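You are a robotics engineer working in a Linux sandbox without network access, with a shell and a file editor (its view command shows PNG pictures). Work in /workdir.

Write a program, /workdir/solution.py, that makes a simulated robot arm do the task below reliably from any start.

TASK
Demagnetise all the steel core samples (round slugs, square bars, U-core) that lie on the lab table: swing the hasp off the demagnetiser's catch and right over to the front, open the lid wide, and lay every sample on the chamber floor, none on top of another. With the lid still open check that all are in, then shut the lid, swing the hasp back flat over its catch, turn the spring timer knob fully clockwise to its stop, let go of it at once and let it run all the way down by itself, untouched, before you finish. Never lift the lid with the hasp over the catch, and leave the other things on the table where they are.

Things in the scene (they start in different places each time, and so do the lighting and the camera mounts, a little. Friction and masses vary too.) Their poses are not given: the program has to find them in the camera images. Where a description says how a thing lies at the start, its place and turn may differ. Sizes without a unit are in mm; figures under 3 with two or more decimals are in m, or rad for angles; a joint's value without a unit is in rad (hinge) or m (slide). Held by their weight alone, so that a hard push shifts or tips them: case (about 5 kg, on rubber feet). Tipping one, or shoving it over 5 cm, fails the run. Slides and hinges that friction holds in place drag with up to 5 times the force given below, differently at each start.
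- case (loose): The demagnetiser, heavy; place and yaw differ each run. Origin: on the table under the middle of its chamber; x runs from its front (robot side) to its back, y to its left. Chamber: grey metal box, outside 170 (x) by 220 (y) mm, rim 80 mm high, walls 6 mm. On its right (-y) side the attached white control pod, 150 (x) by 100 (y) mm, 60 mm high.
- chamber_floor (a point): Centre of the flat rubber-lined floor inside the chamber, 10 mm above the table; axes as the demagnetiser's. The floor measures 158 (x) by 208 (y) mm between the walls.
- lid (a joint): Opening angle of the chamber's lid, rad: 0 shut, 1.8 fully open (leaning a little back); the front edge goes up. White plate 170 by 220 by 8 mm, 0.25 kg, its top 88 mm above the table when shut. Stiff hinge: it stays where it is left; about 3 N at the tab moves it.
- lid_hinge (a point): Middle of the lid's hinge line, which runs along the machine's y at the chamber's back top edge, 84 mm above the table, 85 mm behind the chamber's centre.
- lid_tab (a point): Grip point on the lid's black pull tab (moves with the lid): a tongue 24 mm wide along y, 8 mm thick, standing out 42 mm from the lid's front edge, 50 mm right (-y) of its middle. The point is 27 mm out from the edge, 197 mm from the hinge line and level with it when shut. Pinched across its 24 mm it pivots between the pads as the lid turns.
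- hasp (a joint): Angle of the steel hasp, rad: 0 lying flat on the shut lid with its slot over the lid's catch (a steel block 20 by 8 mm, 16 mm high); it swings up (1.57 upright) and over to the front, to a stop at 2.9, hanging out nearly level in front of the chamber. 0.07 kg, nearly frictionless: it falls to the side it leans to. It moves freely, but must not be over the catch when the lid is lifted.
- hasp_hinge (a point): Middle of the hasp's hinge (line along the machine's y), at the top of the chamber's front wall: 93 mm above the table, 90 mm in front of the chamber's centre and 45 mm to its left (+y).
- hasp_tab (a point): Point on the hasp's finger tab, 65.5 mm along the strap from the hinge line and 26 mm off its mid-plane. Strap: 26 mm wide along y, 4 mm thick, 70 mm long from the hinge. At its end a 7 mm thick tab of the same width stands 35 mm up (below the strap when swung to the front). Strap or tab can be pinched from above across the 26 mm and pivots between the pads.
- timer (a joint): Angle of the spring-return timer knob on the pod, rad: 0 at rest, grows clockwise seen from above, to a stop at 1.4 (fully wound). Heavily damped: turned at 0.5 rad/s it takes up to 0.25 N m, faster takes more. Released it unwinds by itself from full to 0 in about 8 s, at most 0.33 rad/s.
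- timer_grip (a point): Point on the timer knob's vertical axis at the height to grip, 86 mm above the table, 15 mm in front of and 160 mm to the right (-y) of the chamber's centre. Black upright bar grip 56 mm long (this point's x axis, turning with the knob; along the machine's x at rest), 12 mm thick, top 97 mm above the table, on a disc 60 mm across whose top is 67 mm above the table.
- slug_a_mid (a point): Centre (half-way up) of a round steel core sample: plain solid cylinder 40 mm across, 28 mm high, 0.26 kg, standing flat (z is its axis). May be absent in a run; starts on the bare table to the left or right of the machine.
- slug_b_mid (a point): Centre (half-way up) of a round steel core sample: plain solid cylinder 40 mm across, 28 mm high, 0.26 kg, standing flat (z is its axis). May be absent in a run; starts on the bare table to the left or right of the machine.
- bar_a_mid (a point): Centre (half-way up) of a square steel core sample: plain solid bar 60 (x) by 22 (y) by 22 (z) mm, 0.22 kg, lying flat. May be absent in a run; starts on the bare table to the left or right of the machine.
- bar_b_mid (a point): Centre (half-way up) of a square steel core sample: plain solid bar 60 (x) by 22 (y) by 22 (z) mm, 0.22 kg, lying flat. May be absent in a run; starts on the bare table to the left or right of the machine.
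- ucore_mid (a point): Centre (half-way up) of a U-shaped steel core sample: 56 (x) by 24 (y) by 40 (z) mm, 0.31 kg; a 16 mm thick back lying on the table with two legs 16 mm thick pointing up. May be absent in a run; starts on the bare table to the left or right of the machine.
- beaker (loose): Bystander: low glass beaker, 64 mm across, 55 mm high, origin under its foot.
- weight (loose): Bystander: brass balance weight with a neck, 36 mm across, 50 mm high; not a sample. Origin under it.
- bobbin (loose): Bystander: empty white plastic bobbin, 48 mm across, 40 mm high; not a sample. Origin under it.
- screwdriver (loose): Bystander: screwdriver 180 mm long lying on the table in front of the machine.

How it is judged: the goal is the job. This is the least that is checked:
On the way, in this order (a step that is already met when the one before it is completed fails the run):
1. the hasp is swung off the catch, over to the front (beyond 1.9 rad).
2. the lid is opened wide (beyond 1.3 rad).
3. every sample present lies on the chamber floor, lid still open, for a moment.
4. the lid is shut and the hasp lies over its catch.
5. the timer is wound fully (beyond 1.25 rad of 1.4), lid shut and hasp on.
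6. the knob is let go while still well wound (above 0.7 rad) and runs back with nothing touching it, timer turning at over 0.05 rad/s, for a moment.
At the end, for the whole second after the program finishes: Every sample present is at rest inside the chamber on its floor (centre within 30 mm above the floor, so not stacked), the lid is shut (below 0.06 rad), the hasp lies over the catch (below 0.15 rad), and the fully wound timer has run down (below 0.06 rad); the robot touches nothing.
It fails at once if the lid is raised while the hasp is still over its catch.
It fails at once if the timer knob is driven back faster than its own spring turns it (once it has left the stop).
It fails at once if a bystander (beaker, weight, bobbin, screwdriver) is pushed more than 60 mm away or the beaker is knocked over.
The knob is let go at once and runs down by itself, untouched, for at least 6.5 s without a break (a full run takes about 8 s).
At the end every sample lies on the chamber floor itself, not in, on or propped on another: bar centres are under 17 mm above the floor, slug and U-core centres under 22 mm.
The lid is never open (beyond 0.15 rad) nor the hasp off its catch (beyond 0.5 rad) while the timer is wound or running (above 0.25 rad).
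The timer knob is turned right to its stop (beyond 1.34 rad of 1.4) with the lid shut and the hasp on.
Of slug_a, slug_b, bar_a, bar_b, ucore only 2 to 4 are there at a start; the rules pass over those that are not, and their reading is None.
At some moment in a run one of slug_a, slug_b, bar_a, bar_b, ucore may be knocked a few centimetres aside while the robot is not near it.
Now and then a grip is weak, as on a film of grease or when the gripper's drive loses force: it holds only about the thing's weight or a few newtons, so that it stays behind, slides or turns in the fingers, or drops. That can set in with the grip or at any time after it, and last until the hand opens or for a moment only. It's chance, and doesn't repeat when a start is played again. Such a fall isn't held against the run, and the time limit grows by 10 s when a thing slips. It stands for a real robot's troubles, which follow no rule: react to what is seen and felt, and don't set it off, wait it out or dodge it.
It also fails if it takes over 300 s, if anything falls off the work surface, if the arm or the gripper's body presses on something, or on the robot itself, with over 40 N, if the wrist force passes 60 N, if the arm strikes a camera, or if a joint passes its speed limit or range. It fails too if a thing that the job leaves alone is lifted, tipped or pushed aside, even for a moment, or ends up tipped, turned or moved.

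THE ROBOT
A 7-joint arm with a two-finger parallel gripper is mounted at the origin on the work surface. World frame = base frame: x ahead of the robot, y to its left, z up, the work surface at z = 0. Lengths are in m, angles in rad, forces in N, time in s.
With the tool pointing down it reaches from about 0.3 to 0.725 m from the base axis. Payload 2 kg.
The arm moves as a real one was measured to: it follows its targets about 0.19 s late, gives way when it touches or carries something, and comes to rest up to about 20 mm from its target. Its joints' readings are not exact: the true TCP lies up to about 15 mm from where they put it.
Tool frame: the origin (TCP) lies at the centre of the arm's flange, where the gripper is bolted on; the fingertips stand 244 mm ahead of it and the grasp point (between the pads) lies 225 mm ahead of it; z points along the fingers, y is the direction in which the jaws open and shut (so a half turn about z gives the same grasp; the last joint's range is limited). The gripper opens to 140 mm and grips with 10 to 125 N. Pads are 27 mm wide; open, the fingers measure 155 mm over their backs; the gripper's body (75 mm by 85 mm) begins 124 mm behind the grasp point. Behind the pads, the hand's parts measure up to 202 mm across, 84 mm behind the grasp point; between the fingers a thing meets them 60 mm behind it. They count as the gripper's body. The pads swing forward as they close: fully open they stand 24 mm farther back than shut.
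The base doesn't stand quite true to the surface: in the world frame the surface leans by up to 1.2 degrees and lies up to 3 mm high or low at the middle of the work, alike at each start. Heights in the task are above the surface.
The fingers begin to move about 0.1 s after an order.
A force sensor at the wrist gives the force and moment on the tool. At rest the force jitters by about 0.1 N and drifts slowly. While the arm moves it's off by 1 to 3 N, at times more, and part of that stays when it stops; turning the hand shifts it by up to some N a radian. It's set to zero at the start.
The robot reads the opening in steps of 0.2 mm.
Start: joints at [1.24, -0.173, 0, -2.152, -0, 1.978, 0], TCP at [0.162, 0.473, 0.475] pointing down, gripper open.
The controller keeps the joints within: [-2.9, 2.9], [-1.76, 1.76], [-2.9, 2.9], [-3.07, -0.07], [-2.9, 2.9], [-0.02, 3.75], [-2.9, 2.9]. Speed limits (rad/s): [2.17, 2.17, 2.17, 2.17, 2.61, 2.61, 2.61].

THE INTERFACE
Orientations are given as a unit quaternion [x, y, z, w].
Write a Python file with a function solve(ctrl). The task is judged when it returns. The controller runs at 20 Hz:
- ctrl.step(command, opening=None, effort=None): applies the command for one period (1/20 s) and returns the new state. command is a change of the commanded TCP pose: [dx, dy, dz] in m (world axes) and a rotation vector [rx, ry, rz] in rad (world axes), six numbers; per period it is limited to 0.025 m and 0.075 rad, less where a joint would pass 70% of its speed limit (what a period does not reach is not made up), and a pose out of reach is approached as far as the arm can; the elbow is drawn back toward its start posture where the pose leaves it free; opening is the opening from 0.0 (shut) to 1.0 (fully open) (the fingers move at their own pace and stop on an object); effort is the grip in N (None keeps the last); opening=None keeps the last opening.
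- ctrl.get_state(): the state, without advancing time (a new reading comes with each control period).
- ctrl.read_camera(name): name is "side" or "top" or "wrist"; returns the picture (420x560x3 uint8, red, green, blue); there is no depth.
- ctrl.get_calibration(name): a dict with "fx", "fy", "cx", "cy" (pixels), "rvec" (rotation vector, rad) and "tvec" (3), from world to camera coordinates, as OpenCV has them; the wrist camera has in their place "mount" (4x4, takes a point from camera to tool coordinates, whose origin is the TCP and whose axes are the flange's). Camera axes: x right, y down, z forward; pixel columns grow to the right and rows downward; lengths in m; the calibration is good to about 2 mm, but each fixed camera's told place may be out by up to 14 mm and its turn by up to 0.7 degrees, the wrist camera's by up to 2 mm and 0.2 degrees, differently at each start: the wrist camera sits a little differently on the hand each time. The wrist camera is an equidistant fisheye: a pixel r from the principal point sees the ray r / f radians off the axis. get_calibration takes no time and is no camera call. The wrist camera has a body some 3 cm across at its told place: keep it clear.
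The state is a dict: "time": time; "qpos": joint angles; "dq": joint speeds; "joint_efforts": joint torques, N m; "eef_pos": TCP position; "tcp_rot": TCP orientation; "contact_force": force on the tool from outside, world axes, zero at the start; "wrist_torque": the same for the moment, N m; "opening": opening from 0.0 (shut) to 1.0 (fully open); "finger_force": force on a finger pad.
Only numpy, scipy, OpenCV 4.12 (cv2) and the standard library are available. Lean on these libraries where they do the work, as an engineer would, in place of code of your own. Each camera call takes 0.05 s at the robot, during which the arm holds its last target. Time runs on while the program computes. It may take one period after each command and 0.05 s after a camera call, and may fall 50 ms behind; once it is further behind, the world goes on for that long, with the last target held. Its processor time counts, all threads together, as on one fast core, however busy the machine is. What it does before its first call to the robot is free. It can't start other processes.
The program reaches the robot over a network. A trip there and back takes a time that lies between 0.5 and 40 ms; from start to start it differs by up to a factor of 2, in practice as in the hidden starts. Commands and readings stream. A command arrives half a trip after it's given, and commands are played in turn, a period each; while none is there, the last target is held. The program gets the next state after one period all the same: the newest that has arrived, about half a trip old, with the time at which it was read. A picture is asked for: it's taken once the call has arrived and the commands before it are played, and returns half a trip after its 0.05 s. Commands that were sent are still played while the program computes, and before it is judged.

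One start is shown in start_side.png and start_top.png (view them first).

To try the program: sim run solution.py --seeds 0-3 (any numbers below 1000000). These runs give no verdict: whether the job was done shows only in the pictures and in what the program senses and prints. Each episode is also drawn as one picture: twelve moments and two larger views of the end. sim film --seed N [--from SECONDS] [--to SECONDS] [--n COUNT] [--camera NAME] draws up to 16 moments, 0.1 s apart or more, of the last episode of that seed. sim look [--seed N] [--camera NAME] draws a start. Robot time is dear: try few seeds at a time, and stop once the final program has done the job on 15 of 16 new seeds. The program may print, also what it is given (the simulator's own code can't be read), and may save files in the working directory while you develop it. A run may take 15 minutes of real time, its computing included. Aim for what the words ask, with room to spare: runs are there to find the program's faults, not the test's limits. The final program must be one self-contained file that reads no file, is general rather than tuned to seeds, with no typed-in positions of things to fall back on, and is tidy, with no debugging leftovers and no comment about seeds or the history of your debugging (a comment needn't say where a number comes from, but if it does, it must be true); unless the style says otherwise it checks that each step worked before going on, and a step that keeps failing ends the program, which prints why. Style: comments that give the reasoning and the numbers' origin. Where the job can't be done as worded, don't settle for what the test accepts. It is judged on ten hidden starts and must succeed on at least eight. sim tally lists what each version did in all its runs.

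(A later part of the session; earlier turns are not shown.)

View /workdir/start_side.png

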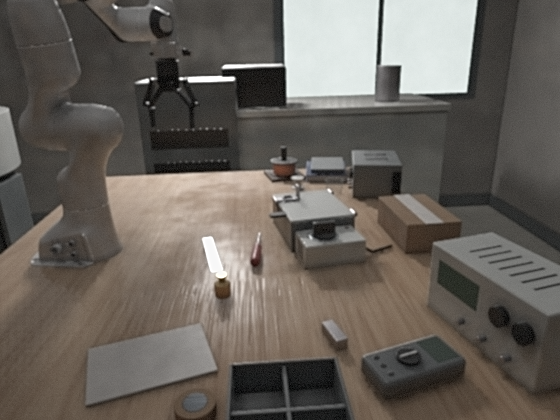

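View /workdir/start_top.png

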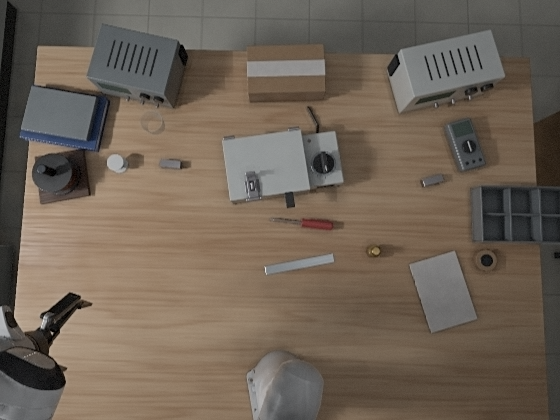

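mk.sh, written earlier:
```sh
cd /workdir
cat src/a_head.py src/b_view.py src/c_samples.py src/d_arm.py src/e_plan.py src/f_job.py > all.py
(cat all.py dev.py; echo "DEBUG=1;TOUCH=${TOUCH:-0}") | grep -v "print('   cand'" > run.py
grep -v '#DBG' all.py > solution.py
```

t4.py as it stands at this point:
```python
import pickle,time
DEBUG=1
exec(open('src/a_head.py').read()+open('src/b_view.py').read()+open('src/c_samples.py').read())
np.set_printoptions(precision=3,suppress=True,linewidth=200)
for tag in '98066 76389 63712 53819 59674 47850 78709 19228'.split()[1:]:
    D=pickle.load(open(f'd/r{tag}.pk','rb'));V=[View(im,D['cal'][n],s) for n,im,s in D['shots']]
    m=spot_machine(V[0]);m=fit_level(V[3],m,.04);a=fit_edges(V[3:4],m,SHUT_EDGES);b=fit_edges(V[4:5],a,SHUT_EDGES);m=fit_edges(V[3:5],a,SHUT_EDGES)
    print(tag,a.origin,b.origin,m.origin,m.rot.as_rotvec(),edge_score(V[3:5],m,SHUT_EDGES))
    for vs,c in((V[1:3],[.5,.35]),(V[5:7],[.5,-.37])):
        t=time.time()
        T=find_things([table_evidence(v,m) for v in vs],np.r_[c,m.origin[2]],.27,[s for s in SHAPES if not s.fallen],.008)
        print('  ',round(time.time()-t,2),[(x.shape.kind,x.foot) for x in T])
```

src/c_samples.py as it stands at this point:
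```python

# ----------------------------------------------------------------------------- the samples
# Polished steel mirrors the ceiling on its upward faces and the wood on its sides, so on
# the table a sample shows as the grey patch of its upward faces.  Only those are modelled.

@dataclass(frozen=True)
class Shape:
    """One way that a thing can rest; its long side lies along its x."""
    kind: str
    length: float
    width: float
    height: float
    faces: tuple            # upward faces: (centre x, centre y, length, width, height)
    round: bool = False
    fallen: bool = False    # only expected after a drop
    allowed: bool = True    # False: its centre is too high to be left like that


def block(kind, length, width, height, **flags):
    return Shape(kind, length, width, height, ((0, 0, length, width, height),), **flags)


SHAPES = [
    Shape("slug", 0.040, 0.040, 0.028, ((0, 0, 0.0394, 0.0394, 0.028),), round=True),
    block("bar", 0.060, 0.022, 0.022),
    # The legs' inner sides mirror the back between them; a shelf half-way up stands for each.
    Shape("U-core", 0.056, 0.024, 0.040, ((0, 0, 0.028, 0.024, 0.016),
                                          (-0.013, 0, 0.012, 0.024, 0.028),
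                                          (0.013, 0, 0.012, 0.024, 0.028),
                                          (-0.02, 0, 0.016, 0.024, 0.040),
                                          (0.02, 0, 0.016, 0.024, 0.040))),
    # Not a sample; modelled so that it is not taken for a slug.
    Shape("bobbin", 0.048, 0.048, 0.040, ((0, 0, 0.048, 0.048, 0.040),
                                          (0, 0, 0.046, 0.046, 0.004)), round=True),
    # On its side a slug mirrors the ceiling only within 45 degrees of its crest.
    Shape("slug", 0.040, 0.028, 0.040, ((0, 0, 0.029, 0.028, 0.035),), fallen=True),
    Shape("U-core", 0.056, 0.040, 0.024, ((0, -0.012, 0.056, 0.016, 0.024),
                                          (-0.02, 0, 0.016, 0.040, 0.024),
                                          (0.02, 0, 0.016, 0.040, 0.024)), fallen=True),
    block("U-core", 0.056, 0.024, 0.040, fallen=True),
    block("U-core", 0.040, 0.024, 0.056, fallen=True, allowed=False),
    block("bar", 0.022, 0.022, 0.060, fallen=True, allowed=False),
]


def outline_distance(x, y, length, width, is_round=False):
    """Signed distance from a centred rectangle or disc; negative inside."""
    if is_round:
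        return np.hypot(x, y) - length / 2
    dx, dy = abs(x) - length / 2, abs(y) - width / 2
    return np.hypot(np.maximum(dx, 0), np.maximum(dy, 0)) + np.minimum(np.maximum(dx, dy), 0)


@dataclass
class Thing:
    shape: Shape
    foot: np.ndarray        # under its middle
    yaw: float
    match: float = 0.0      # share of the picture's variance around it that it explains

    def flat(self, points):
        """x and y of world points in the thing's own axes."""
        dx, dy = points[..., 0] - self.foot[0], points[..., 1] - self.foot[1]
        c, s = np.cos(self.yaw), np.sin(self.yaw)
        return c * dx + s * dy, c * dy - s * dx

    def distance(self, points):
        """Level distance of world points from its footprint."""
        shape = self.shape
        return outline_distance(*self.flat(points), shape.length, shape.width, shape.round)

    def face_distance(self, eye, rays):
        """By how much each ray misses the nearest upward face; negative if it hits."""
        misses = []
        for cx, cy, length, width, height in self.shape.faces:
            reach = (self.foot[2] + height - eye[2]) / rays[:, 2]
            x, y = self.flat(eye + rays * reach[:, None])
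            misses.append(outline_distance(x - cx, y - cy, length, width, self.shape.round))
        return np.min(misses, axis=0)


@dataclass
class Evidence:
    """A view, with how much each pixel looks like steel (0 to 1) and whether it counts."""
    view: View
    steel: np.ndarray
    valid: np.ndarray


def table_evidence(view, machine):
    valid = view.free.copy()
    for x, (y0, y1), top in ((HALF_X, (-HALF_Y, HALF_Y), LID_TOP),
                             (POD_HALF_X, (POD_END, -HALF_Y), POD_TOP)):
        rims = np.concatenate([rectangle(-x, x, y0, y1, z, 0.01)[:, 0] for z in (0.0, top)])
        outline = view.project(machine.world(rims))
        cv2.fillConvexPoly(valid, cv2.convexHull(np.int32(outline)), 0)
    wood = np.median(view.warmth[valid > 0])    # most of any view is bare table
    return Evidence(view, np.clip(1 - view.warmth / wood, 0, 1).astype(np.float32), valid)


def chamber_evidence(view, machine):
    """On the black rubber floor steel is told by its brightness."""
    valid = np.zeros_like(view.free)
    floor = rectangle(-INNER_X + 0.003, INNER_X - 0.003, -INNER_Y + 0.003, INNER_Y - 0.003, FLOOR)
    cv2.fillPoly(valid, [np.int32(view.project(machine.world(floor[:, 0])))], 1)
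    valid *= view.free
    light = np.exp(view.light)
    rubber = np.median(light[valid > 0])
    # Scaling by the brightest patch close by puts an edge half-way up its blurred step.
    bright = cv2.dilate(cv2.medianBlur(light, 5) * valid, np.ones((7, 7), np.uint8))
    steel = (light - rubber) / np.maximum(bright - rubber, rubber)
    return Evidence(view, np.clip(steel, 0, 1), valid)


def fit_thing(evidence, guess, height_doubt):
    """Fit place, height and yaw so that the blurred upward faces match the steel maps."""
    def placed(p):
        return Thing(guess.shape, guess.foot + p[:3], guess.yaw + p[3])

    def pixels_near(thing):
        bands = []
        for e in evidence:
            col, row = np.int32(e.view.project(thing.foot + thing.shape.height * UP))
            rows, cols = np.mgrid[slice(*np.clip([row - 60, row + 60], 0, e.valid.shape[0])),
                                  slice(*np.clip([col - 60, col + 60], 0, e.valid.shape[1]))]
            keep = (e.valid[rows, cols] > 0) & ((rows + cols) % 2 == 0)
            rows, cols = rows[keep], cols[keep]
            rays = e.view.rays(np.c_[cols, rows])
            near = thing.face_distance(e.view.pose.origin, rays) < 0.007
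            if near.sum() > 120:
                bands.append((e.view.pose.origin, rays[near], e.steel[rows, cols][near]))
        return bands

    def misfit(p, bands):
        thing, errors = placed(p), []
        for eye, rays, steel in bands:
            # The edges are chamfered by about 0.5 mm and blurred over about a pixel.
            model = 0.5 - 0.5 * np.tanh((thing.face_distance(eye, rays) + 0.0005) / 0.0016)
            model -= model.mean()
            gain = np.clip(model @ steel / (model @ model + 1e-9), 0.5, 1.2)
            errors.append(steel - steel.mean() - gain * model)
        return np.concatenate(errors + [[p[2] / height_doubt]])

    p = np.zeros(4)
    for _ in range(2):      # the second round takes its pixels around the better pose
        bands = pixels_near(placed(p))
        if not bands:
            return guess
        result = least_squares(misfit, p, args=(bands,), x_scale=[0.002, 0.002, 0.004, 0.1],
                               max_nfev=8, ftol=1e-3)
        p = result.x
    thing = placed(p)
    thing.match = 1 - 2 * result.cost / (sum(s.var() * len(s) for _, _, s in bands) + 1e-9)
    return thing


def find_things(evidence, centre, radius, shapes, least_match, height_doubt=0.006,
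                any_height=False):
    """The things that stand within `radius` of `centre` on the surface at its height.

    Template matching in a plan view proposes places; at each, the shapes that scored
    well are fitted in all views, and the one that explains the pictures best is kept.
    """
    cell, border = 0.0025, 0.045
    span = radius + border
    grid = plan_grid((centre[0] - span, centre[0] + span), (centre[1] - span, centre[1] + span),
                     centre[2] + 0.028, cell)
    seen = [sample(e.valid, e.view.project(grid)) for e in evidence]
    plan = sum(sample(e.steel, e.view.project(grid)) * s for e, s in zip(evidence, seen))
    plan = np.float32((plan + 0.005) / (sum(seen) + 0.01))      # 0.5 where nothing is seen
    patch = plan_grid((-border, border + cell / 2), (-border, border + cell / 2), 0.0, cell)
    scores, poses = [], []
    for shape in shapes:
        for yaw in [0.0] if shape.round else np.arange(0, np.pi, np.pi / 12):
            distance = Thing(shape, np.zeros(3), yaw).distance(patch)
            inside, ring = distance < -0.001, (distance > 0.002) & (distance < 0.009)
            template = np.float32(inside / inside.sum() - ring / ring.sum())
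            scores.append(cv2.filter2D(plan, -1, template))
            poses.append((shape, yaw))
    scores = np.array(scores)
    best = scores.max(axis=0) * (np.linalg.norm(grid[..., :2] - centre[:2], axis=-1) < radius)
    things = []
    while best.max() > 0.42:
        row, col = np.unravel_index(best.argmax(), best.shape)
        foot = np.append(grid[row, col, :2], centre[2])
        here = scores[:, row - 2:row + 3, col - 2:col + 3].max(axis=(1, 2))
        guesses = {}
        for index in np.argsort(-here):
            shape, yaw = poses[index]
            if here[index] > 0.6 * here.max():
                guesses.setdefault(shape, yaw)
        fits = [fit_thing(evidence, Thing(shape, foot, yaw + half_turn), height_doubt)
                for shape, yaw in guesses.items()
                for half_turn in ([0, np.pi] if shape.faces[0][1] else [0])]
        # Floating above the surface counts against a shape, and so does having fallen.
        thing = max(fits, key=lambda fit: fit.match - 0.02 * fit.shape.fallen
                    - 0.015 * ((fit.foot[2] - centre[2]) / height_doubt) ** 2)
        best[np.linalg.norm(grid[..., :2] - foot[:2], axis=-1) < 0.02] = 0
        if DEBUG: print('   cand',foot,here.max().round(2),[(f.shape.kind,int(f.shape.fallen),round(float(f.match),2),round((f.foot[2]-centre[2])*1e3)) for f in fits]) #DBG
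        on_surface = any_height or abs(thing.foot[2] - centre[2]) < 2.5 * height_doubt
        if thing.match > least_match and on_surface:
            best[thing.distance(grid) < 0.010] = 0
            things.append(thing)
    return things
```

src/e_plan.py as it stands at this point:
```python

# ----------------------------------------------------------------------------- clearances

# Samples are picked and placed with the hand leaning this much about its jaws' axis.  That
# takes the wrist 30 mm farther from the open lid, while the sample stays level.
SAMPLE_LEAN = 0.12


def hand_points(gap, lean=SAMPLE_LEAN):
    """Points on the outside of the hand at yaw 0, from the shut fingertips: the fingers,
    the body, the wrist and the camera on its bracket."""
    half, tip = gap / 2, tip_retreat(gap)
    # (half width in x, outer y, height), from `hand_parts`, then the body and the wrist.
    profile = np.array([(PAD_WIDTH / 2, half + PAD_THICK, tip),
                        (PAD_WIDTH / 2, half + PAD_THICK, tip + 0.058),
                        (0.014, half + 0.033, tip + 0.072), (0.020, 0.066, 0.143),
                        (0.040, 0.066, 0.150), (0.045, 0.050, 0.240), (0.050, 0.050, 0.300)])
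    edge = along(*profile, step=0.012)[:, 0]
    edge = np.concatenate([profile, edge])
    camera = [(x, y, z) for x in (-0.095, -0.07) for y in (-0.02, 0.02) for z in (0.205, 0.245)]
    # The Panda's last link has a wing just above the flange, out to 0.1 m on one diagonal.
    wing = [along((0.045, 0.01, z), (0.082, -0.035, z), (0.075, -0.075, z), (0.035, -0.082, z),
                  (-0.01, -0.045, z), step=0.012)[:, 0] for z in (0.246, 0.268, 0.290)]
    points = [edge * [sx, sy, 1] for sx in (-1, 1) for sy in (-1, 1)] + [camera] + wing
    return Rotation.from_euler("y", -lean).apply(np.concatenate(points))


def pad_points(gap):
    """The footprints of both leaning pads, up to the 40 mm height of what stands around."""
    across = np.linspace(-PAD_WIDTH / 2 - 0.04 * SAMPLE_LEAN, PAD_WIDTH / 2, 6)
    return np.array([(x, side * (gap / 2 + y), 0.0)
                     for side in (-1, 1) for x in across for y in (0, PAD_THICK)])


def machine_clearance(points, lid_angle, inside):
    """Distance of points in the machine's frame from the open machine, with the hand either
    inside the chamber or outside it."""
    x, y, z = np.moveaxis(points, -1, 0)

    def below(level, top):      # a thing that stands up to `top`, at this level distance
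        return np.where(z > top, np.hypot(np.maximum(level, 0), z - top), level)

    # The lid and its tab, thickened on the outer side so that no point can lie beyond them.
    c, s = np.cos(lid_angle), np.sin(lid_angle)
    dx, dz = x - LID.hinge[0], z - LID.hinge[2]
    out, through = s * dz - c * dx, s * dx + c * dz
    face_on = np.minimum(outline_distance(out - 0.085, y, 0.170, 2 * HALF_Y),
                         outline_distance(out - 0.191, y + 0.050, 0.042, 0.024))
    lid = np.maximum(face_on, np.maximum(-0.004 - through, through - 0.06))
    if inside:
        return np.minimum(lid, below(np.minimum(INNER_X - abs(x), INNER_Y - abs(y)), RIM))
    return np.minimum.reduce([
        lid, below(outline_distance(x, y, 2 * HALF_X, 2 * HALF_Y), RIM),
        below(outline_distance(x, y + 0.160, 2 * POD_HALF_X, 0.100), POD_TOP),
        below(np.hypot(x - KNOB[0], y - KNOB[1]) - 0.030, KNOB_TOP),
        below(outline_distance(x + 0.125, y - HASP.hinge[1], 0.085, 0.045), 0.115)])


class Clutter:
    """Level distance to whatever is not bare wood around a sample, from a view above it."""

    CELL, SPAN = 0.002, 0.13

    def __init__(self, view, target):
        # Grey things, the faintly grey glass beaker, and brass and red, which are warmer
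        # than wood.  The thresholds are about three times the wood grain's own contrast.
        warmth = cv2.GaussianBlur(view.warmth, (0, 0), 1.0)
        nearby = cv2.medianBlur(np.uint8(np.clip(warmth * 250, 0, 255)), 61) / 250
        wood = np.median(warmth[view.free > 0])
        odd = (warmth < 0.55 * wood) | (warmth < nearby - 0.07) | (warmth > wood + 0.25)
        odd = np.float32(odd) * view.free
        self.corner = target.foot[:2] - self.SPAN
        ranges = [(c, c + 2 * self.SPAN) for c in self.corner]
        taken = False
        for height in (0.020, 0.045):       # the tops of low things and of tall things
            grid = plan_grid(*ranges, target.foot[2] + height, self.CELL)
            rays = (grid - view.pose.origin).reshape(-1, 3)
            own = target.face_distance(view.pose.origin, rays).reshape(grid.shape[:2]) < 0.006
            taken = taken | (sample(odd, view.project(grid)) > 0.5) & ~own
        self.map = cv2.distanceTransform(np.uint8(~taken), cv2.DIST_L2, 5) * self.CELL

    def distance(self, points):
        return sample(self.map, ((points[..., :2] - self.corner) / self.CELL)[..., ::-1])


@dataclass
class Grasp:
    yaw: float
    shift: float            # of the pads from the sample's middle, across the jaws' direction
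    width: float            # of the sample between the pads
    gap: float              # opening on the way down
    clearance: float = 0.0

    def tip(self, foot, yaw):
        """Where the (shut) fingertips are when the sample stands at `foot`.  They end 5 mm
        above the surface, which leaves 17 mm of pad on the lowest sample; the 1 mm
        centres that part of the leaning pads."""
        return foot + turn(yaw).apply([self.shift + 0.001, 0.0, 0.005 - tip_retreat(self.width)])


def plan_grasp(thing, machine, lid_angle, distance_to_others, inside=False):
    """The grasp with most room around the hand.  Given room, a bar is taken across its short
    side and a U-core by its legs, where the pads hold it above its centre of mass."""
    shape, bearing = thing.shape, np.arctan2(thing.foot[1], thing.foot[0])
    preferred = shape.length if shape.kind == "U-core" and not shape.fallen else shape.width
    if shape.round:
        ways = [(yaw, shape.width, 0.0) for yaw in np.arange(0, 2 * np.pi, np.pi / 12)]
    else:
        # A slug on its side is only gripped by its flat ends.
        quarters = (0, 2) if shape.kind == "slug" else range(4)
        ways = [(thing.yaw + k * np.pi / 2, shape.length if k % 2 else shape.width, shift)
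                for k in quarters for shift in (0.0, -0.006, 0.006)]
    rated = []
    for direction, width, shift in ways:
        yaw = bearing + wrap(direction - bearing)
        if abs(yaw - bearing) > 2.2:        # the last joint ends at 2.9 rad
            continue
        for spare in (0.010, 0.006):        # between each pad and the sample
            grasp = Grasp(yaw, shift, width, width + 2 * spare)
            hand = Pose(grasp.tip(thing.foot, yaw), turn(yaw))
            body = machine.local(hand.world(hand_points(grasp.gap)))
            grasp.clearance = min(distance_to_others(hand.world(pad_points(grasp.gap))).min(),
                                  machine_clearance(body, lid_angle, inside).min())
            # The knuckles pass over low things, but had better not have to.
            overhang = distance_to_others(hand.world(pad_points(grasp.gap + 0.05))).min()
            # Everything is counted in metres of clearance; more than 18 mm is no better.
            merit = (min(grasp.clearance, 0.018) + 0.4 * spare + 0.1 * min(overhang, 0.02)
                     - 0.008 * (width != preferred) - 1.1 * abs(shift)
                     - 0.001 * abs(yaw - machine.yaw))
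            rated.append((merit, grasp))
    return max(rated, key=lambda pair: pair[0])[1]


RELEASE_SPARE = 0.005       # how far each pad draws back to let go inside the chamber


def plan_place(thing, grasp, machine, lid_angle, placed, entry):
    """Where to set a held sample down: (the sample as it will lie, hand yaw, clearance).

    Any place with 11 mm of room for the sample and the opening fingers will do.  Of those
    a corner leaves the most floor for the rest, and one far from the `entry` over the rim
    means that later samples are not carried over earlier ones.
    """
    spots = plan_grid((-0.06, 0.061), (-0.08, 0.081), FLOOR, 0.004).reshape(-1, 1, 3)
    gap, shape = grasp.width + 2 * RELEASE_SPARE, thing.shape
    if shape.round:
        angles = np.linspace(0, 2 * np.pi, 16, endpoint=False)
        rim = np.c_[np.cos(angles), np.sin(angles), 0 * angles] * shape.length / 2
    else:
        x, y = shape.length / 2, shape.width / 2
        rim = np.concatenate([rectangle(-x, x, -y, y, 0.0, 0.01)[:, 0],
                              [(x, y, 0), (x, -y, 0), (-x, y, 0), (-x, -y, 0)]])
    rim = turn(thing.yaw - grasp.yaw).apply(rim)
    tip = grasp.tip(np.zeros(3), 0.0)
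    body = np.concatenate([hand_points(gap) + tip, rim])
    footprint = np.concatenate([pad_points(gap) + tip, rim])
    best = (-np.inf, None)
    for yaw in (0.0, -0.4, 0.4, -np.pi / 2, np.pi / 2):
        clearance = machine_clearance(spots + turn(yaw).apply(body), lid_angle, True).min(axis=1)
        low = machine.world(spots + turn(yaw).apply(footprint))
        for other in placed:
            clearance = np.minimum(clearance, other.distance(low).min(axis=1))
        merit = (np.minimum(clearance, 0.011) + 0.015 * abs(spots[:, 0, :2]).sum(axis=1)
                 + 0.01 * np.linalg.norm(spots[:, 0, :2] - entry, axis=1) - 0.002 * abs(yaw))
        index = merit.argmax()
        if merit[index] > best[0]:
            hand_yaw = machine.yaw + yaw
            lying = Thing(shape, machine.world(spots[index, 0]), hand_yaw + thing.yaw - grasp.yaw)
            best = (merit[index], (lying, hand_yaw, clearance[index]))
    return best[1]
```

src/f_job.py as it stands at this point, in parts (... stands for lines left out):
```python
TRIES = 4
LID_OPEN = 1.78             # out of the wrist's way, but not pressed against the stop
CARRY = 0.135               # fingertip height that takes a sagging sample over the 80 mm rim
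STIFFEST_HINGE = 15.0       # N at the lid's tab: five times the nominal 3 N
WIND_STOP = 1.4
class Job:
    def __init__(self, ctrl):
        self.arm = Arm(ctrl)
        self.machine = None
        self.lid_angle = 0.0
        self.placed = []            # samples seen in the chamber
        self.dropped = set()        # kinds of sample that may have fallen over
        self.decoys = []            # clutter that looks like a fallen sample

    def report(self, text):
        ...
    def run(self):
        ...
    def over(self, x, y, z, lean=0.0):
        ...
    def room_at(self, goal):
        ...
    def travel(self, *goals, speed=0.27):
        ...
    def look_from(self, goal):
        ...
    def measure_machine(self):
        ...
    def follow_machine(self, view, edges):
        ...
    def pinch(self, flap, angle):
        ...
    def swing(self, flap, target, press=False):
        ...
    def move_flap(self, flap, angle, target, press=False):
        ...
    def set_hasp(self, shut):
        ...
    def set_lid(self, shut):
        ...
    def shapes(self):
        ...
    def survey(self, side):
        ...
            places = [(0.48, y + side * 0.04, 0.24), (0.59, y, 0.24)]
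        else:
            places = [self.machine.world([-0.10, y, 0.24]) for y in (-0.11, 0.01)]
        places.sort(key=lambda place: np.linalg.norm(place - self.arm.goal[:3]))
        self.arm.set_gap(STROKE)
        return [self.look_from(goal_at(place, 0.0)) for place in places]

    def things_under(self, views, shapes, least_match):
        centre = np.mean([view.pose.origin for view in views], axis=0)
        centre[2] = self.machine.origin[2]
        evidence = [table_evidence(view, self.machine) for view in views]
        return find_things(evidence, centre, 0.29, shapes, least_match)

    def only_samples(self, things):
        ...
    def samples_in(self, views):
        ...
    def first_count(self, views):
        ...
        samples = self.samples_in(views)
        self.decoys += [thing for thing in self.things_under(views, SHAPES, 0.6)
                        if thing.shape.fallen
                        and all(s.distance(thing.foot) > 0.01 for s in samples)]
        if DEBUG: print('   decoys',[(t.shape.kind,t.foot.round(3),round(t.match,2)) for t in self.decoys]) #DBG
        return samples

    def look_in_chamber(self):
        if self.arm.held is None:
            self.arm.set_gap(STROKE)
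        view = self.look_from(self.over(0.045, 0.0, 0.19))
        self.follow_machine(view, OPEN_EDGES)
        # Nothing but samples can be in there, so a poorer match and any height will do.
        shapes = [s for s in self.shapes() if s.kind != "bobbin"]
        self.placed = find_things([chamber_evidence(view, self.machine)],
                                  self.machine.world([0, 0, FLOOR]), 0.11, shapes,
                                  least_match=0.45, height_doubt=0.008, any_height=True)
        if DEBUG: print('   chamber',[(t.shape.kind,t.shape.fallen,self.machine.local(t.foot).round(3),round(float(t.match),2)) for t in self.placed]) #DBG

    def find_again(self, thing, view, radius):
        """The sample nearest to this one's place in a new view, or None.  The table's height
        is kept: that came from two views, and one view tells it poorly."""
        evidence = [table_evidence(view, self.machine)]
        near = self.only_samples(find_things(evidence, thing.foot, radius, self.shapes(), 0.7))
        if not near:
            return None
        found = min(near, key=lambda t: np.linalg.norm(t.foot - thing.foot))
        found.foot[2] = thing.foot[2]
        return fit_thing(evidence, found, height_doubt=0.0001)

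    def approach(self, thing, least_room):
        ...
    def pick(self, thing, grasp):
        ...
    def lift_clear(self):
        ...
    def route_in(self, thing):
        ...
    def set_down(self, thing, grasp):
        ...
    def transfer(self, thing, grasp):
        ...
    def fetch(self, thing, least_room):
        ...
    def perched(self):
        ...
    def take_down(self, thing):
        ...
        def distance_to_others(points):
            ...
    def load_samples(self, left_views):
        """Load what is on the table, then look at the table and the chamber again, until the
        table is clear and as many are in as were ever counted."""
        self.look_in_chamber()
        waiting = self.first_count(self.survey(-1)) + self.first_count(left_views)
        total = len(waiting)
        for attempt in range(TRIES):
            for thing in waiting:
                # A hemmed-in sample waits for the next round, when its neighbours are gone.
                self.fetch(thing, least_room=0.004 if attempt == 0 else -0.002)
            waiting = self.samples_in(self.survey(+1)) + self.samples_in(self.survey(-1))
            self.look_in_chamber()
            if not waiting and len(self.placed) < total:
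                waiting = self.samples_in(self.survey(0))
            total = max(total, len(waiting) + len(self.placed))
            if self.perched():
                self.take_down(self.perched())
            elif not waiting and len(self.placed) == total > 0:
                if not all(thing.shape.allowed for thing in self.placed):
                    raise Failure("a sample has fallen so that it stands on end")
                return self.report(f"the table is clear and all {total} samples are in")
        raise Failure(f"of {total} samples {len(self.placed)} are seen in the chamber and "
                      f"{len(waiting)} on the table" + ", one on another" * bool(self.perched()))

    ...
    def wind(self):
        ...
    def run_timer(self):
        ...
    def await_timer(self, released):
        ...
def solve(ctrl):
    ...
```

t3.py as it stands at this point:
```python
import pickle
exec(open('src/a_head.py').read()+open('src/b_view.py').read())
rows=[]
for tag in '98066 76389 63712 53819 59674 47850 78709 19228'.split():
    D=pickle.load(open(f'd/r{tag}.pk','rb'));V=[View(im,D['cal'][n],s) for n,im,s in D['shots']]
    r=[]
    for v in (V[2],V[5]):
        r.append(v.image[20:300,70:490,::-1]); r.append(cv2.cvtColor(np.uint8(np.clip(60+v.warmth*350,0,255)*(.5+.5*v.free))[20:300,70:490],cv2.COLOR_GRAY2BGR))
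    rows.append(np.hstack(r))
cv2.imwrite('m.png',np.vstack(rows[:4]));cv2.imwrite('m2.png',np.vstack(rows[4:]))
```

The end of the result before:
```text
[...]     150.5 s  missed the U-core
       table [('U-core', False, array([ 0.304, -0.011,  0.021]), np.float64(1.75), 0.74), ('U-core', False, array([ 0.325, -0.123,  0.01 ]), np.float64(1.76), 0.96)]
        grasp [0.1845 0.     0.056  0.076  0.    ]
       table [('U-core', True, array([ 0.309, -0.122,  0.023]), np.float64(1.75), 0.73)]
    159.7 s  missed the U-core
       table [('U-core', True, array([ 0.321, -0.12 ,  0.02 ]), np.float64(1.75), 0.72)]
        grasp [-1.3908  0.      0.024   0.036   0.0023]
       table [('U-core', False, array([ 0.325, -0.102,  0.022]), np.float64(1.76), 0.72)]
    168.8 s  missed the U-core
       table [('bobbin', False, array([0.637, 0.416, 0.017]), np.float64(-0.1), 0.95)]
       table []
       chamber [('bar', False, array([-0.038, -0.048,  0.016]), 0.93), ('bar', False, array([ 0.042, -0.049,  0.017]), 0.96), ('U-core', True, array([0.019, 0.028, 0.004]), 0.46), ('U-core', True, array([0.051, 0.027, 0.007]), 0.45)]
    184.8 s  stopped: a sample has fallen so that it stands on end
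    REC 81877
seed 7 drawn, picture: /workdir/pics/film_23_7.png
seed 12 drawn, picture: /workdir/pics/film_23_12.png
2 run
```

```bash
cd /workdir; python3 -c "
import pickle,cv2,numpy as np
W=[]
for tag,ts in (('80212',[67,136,150]),('81877',[54,57,122,124,128,141,146,184,60])):
  D=pickle.load(open('d/r%s.pk'%tag,'rb'));T=np.array([s['time'] for n,im,s in D['shots']])
  for t in ts:
    i=abs(T-t).argmin();im=D['shots'][i][1][...,::-1].copy();cv2.putText(im,'%s %d t=%.1f'%(tag,i,T[i]),(5,410),0,.6,(0,255,255),2);W.append(im)
cv2.imwrite('m.png',np.vstack([np.hstack(W[i:i+3]) for i in range(0,12,3)]))"
```

View /workdir/m.png

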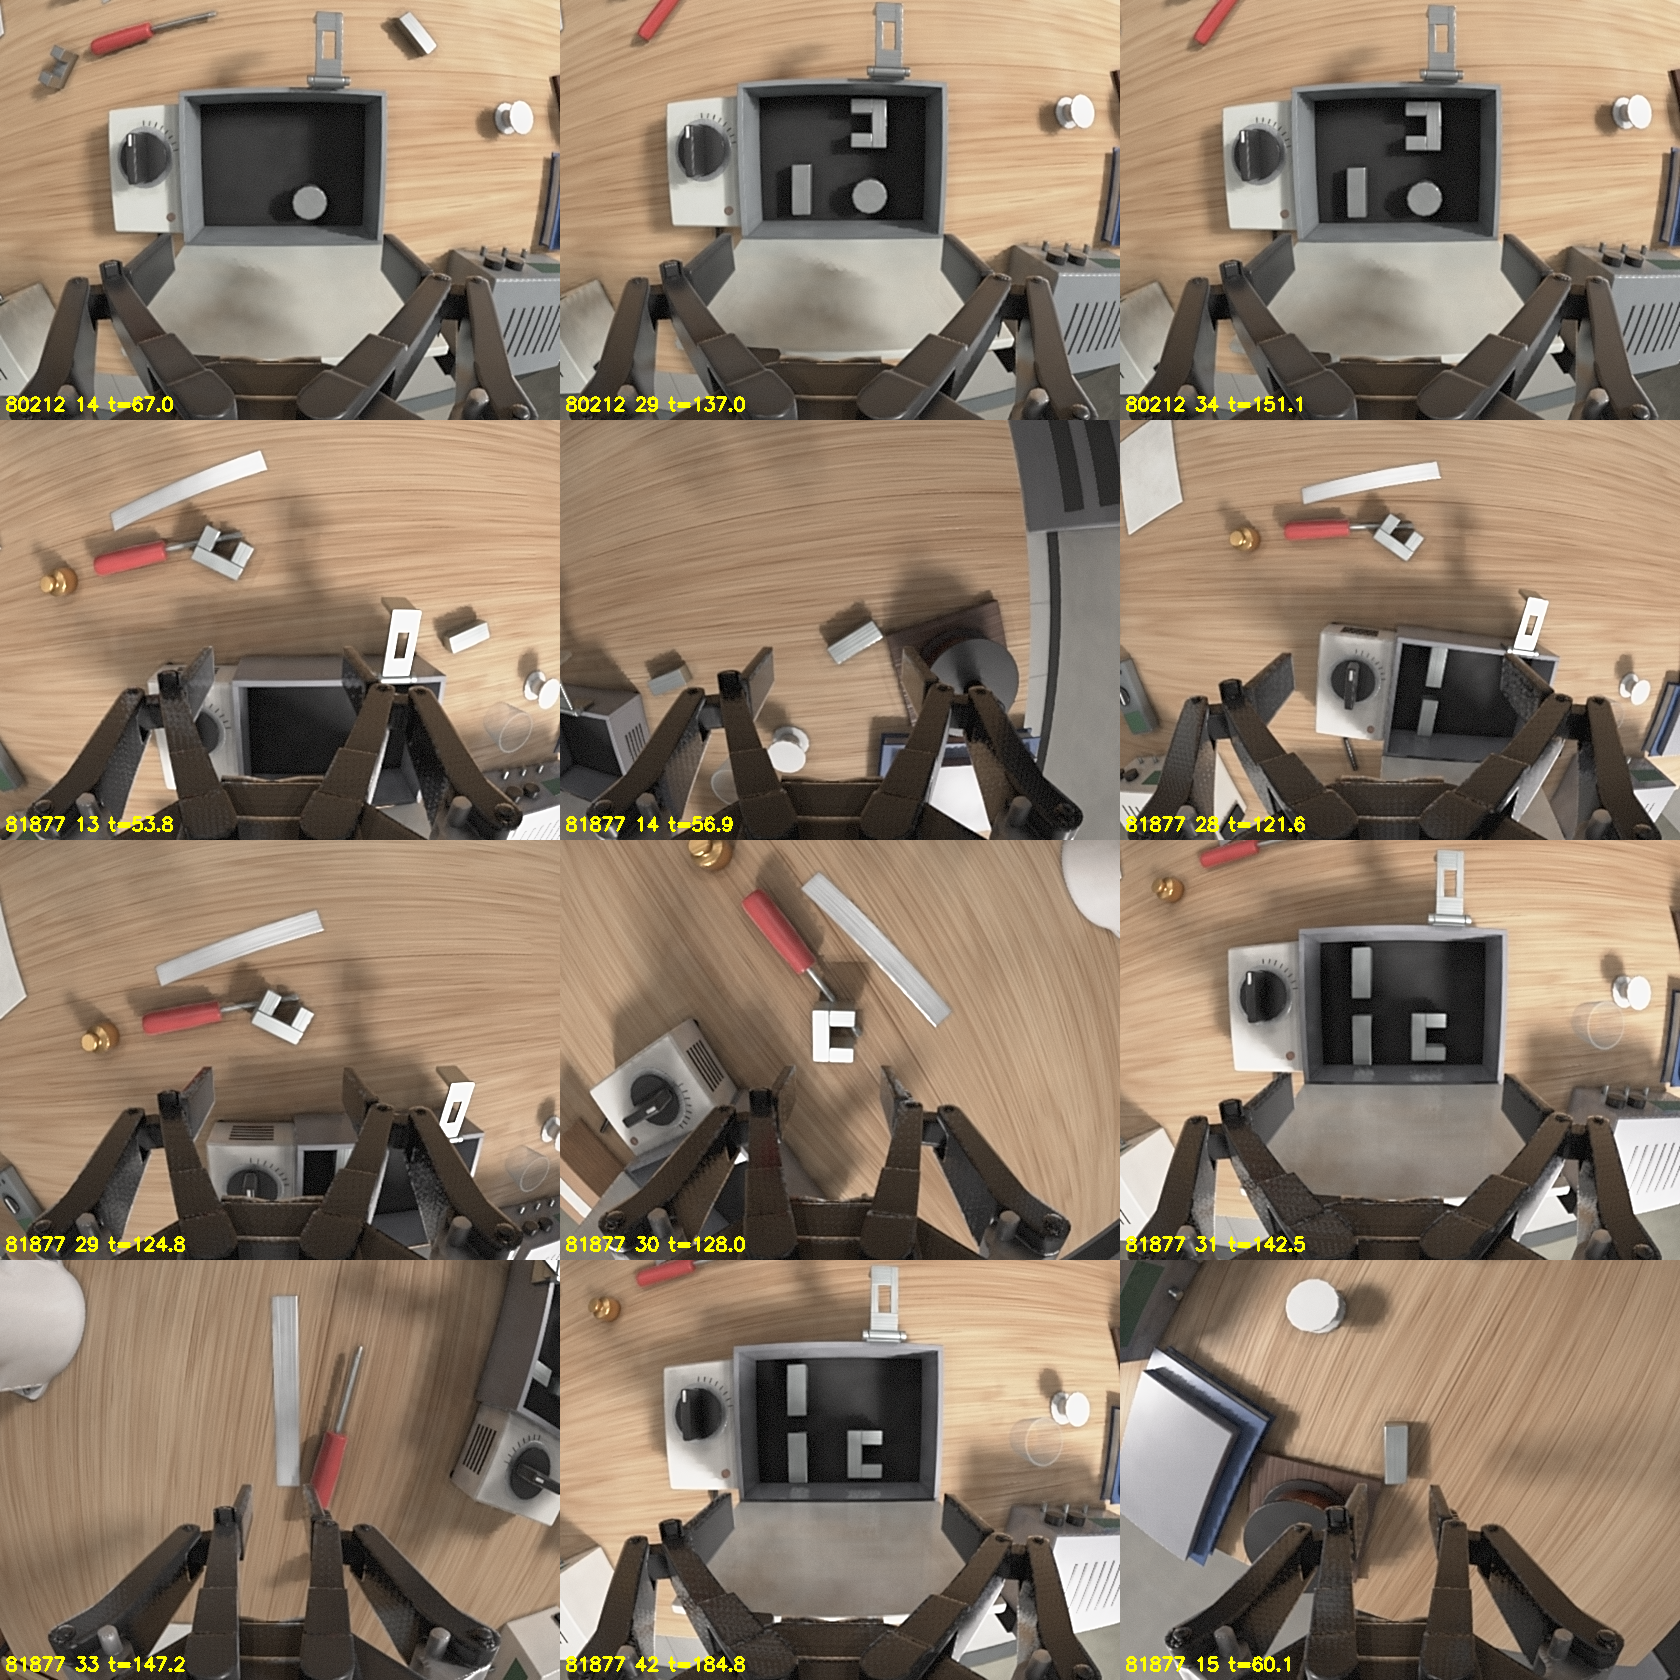

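```bash
cd /workdir; python3 - <<'E'
def sub(s,a,b):
    assert a in s,a
    return s.replace(a,b)
s=open('src/c_samples.py').read()
a=s.index("def find_things")
s=s[:a]+'''def runs_on(evidence, thing):
    """Whether the grey goes on for 20 mm past an end of the thing, or might do so out of
    sight.  Then it is part of something longer, such as a steel rule."""
    shape = thing.shape
    frame = Pose(thing.foot, turn(thing.yaw))
    probe = plan_grid((0.003, 0.021), (-0.006, 0.007), shape.height, 0.003)
    for end in (-1, 1):
        points = frame.world((probe + [shape.length / 2, 0, 0]) * [end, 1, 1])
        pixels = [e.view.project(points) for e in evidence]
        in_sight = [sample(e.view.free, p).mean() > 0.5 for e, p in zip(evidence, pixels)]
        grey = [sample(e.steel * e.valid, p).mean() for e, p in zip(evidence, pixels)]
        if min(np.compress(in_sight, grey), default=1.0) > 0.65:
            return True
    return False


def find_things(evidence, centre, radius, shapes, least_match, in_chamber=False):
    """The things that stand within `radius` of `centre` on the surface at its height.

    Template matching in a plan view proposes places; at each, the shapes that scored
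    well are fitted in all views, and the one that explains the pictures best is kept.
    In the chamber there is no clutter to reject, and a sample may lie on another.
    """
    cell, border = 0.0025, 0.045
    height_doubt = 0.006        # the table's lean and the joint readings' error
    span = radius + border
    grid = plan_grid((centre[0] - span, centre[0] + span), (centre[1] - span, centre[1] + span),
                     centre[2] + 0.028, cell)
    seen = [sample(e.valid, e.view.project(grid)) for e in evidence]
    plan = sum(sample(e.steel, e.view.project(grid)) * s for e, s in zip(evidence, seen))
    plan = np.float32((plan + 0.005) / (sum(seen) + 0.01))      # 0.5 where nothing is seen
    patch = plan_grid((-border, border + cell / 2), (-border, border + cell / 2), 0.0, cell)
    eye = 100 * UP              # so far above that there is no parallax
    scores, poses = [], []
    for shape in shapes:
        lopsided = any(face[1] for face in shape.faces)
        for yaw in np.arange(1 if shape.round else 24 if lopsided else 12) * np.pi / 12:
            thing = Thing(shape, np.zeros(3), yaw)
            distance = thing.face_distance(eye, patch.reshape(-1, 3) - eye).reshape(patch.shape[:2])
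            inside, ring = distance < -0.0005, (distance > 0.002) & (distance < 0.009)
            template = np.float32(inside / inside.sum() - ring / ring.sum())
            scores.append(cv2.filter2D(plan, -1, template))
            poses.append((shape, yaw))
    scores = np.array(scores)
    best = scores.max(axis=0) * (np.linalg.norm(grid[..., :2] - centre[:2], axis=-1) < radius)
    things = []
    while best.max() > (0.3 if in_chamber else 0.42):
        row, col = np.unravel_index(best.argmax(), best.shape)
        foot = np.append(grid[row, col, :2], centre[2])
        here = scores[:, row - 2:row + 3, col - 2:col + 3].max(axis=(1, 2))
        guesses = {}
        for index in np.argsort(-here):
            shape, yaw = poses[index]
            if here[index] > 0.6 * here.max():
                guesses.setdefault(shape, yaw)
        fits = [fit_thing(evidence, Thing(shape, foot, yaw), height_doubt)
                for shape, yaw in guesses.items()]
        # Floating above the surface counts against a shape, and so does having fallen.
        thing = max(fits, key=lambda fit: fit.match - 0.02 * fit.shape.fallen
                    - 0.015 * min(abs(fit.foot[2] - centre[2]) / height_doubt, 3) ** 2)
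        best[np.linalg.norm(grid[..., :2] - foot[:2], axis=-1) < 0.02] = 0
        if DEBUG: print('   cand',foot,here.max().round(2),[(f.shape.kind,int(f.shape.fallen),round(float(f.match),2),round((f.foot[2]-centre[2])*1e3)) for f in fits]) #DBG
        if thing.match < least_match or any(other.distance(thing.foot) < 0 for other in things):
            continue
        on_table = abs(thing.foot[2] - centre[2]) < 2.5 * height_doubt
        if in_chamber or on_table and (thing.shape.round or not runs_on(evidence, thing)):
            best[thing.distance(grid) < 0.008] = 0
            things.append(thing)
    return things

'''
open('src/c_samples.py','w').write(s)
s=open('src/e_plan.py').read()
s=sub(s,'''        # Grey things, the faintly grey glass beaker, and brass and red, which are warmer
        # than wood.  The thresholds are about three times the wood grain's own contrast.
''','''        # Grey things, the faintly grey glass beaker, things warmer than wood (brass) and
        # things of another hue (red, dark brown).  Shadows change neither measure.  The
        # thresholds lie well above the wood grain's own contrast.
        red, green, blue = cv2.split(np.log(cv2.GaussianBlur(view.image, (0, 0), 1.5) + 8.0))
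        hue = red + blue - 2 * green
''')
s=sub(s,'''        odd = (warmth < 0.55 * wood) | (warmth < nearby - 0.07) | (warmth > wood + 0.25)
''','''        odd = ((warmth < 0.55 * wood) | (warmth < nearby - 0.07) | (warmth > wood + 0.25)
               | (abs(hue - np.median(hue[view.free > 0])) > 0.12))
''')
open('src/e_plan.py','w').write(s)
s=open('src/f_job.py').read()
s=sub(s,"        self.decoys = []            # clutter that looks like a fallen sample\n","        self.at_start = []          # per side: the first evidence and the samples in it\n")
a=s.index("    def things_under"); b=s.index("    def look_in_chamber")
s=s[:a]+'''    def is_sample(self, thing):
        """Clutter can resemble a fallen sample (the hole in a roll of tape does).  It gives
        itself away by having been there before anything fell."""
        if DEBUG: print('   table',thing.shape.kind,thing.shape.fallen,thing.foot.round(3),round(thing.yaw,2),round(float(thing.match),2)) #DBG
        if not thing.shape.fallen:
            return thing.shape.kind != "bobbin"
        return not any(fit_thing(evidence, thing, 0.006).match > 0.6
                       and all(first.distance(thing.foot) > 0.015 for first in samples)
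                       for evidence, samples in self.at_start)

    def samples_in(self, views, first=False):
        """The samples on the table under these views.  True ones match by about 0.9, most
        clutter by 0.6 at best."""
        centre = np.mean([view.pose.origin for view in views], axis=0)
        centre[2] = self.machine.origin[2]
        evidence = [table_evidence(view, self.machine) for view in views]
        samples = list(filter(self.is_sample,
                              find_things(evidence, centre, 0.29, self.shapes(), 0.75)))
        if first:
            self.at_start.append((evidence, samples))
        return samples

'''+s[b:]
s=sub(s,"waiting = self.first_count(self.survey(-1)) + self.first_count(left_views)","waiting = (self.samples_in(self.survey(-1), first=True)\n                   + self.samples_in(left_views, first=True))")
s=sub(s,"least_match=0.45, height_doubt=0.008, any_height=True)","least_match=0.45, in_chamber=True)")
s=sub(s,"so a poorer match and any height will do.","so a poorer match will do.")
s=sub(s,'''        near = self.only_samples(find_things(evidence, thing.foot, radius, self.shapes(), 0.7))
''','''        shapes = [s for s in self.shapes() if s.kind in (thing.shape.kind, "bobbin")]
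        near = list(filter(self.is_sample, find_things(evidence, thing.foot, radius, shapes, 0.7)))
''')
s=sub(s,"The sample nearest to this one's place in a new view, or None.  The table's height\n        is kept","The nearest sample of this one's kind in a new view, or None.  The table's height\n        is kept")
open('src/f_job.py','w').write(s)
s=open('src/c_samples.py').read()
s=sub(s,"            return guess\n","            return Thing(guess.shape, guess.foot, guess.yaw)\n")
open('src/c_samples.py','w').write(s)
E
bash mk.sh; cat > t10.py <<'E'
import pickle,time,sys,glob
DEBUG=0
exec(open('all.py').read())
np.set_printoptions(precision=3,suppress=True,linewidth=200)
f=lambda T,m=None:[(t.shape.kind,SHAPES.index(t.shape),(m.local(t.foot) if m else t.foot).round(3).tolist(),round(float(t.match),2)) for t in T]
cl=[]
for tag,ch,tb in (('80212',[12,29,34],[[15],[26],[27]]),('81877',[31,42],[[13],[14],[27,28],[29],[30],[32],[33],[34],[35]]),('53819',[12,15,18,21],[]),('98066',[21],[[16]])):
    D=pickle.load(open(f'd/r{tag}.pk','rb'));V=[View(im,D['cal'][n],s) for n,im,s in D['shots']]
    m=spot_machine(V[0]);m=fit_level(V[3],m,.04);a=fit_edges(V[3:4],m,SHUT_EDGES);m=fit_edges(V[3:5],a,SHUT_EDGES)
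    for i in ch:
        t=time.time();print(tag,i,f(find_things([chamber_evidence(V[i],m)],m.world([0,0,FLOOR]),.11,[s for s in SHAPES if s.kind!='bobbin'],.45,True),m),round(time.time()-t,2))
    for I in tb:
        c=np.mean([V[i].pose.origin for i in I],0);c[2]=m.origin[2];t=time.time()
        T=find_things([table_evidence(V[i],m) for i in I],c,.25,SHAPES,.7);print(tag,I,f(T),round(time.time()-t,2))
        if T and len(I)==1 and len(cl)<8:
            th=min(T,key=lambda t:np.linalg.norm(t.foot-c));C=Clutter(V[I[0]],th)
            g=plan_grid(*[(x,x+.26) for x in C.corner],th.foot[2]+.02,.002);u=np.float32(V[I[0]].project(g))
            im=cv2.remap(V[I[0]].image[...,::-1].copy(),u,None,1);im[C.map[:len(im),:im.shape[1]]==0]//=np.uint8([1,3,3]);cl.append(cv2.resize(im,(400,400)))
cv2.imwrite('m.png',np.vstack([np.hstack(cl[:4]),np.hstack((cl[4:]+cl)[:4])]))
E
python3 t10.py; python3 -c "
import pickle,numpy as np
for tag,a,b in (('80212',46,48.3),('81877',62.5,64.7)):
  D=pickle.load(open('d/r%s.pk'%tag,'rb'))
  print([(round(s['time'],1),int(g[2]*1e3),round(s['opening']*140,1),round(s['finger_force'])) for g,t,s,n,o in D['log'][::2] if a<s['time']<b])"
```

View /workdir/m.png

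```text
80212 12 [] 0.36
80212 29 [('slug', 0, [0.043, 0.031, 0.016], 0.97), ('bar', 1, [0.036, -0.049, 0.014], 0.95), ('U-core', 5, [-0.041, 0.03, 0.013], 0.95)] 0.25
80212 34 [('slug', 0, [0.043, 0.03, 0.016], 0.97), ('U-core', 5, [-0.041, 0.03, 0.014], 0.94), ('bar', 1, [0.036, -0.049, 0.013], 0.95)] 0.31
80212 [15] [('U-core', 2, [0.434, -0.225, 0.009], 0.99)] 1.46
80212 [26] [('U-core', 5, [0.43, -0.064, 0.009], 0.9), ('slug', 4, [0.458, 0.158, 0.01], 0.71)] 0.66
80212 [27] [('U-core', 5, [0.43, -0.068, 0.006], 0.94)] 1.25
81877 31 [('U-core', 5, [0.038, 0.03, 0.014], 0.94), ('bar', 1, [0.042, -0.05, 0.014], 0.95), ('bar', 1, [-0.038, -0.049, 0.014], 0.93), ('U-core', 2, [-0.036, 0.013, 0.014], 0.52)] 0.5
81877 42 [('U-core', 5, [0.038, 0.029, 0.015], 0.96), ('bar', 1, [0.042, -0.05, 0.014], 0.95), ('bar', 1, [-0.038, -0.049, 0.014], 0.93), ('slug', 0, [-0.035, 0.02, 0.015], 0.51)] 0.57
81877 [13] [('U-core', 5, [0.401, -0.014, 0.014], 0.81), ('U-core', 6, [0.529, 0.256, 0.01], 0.96)] 1.71
81877 [14] [('U-core', 6, [0.504, 0.52, 0.014], 0.96), ('bobbin', 3, [0.637, 0.419, 0.012], 0.87)] 0.65
81877 [27, 28] [('U-core', 5, [0.401, -0.017, 0.008], 0.79)] 1.74
81877 [29] [('U-core', 5, [0.401, -0.015, 0.012], 0.84)] 1.25
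81877 [30] [('U-core', 5, [0.403, -0.015, 0.007], 0.79)] 1.3
81877 [32] [] 1.13
81877 [33] [] 1.18
81877 [34] [] 1.12
81877 [35] [] 1.32
53819 12 [('bar', 8, [0.036, 0.007, 0.009], 0.73)] 0.13
53819 15 [] 0.2
53819 18 [] 0.11
53819 21 [('slug', 0, [-0.041, 0.032, 0.016], 0.97), ('slug', 0, [-0.044, -0.039, 0.016], 0.96), ('U-core', 2, [0.048, 0.023, 0.015], 0.82)] 0.21
98066 21 [('bar', 1, [0.035, -0.048, 0.014], 0.95), ('slug', 0, [0.051, 0.031, 0.015], 0.97), ('bar', 8, [-0.039, 0.039, 0.01], 0.59), ('bar', 8, [-0.039, 0.006, 0.012], 0.58)] 0.29
98066 [16] [('U-core', 6, [0.566, 0.364, 0.003], 0.97)] 1.2
[(46.1, 36, 60.0, 0), (46.2, 29, 60.0, 0), (46.3, 23, 60.0, 0), (46.4, 17, 60.0, 0), (46.5, 14, 60.0, 0), (46.6, 11, 60.0, 0), (46.7, 9, 60.0, 0), (46.8, 7, 60.0, 0), (46.9, 7, 60.0, 0), (47.0, 7, 54.3, 3), (47.1, 7, 37.4, 49), (47.2, 7, 37.4, 50), (47.3, 8, 38.1, 38), (47.4, 10, 39.0, 17), (47.5, 16, 39.0, 17), (47.6, 23, 39.0, 16), (47.7, 30, 39.0, 15), (47.8, 34, 39.0, 14), (47.9, 37, 39.0, 11), (48.0, 38, 38.1, 16), (48.1, 46, 15.7, 0), (48.2, 41, 0.0, 0)]
[(62.6, 42, 44.0, 0), (62.7, 35, 44.0, 0), (62.8, 29, 44.0, 0), (62.9, 23, 44.0, 0), (63.0, 19, 44.0, 0), (63.1, 17, 44.0, 0), (63.2, 15, 44.0, 0), (63.3, 13, 44.0, 0), (63.4, 13, 44.0, 1), (63.5, 13, 44.0, 1), (63.6, 13, 23.7, 1), (63.7, 13, 19.6, 52), (63.8, 13, 19.6, 52), (63.9, 15, 21.7, 7), (64.0, 19, 21.7, 6), (64.1, 25, 21.7, 5), (64.2, 33, 21.7, 5), (64.3, 38, 21.7, 5), (64.4, 42, 21.7, 5), (64.5, 43, 21.0, 5), (64.6, 40, 0.2, 0), (64.7, 42, 0.0, 0)]
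```

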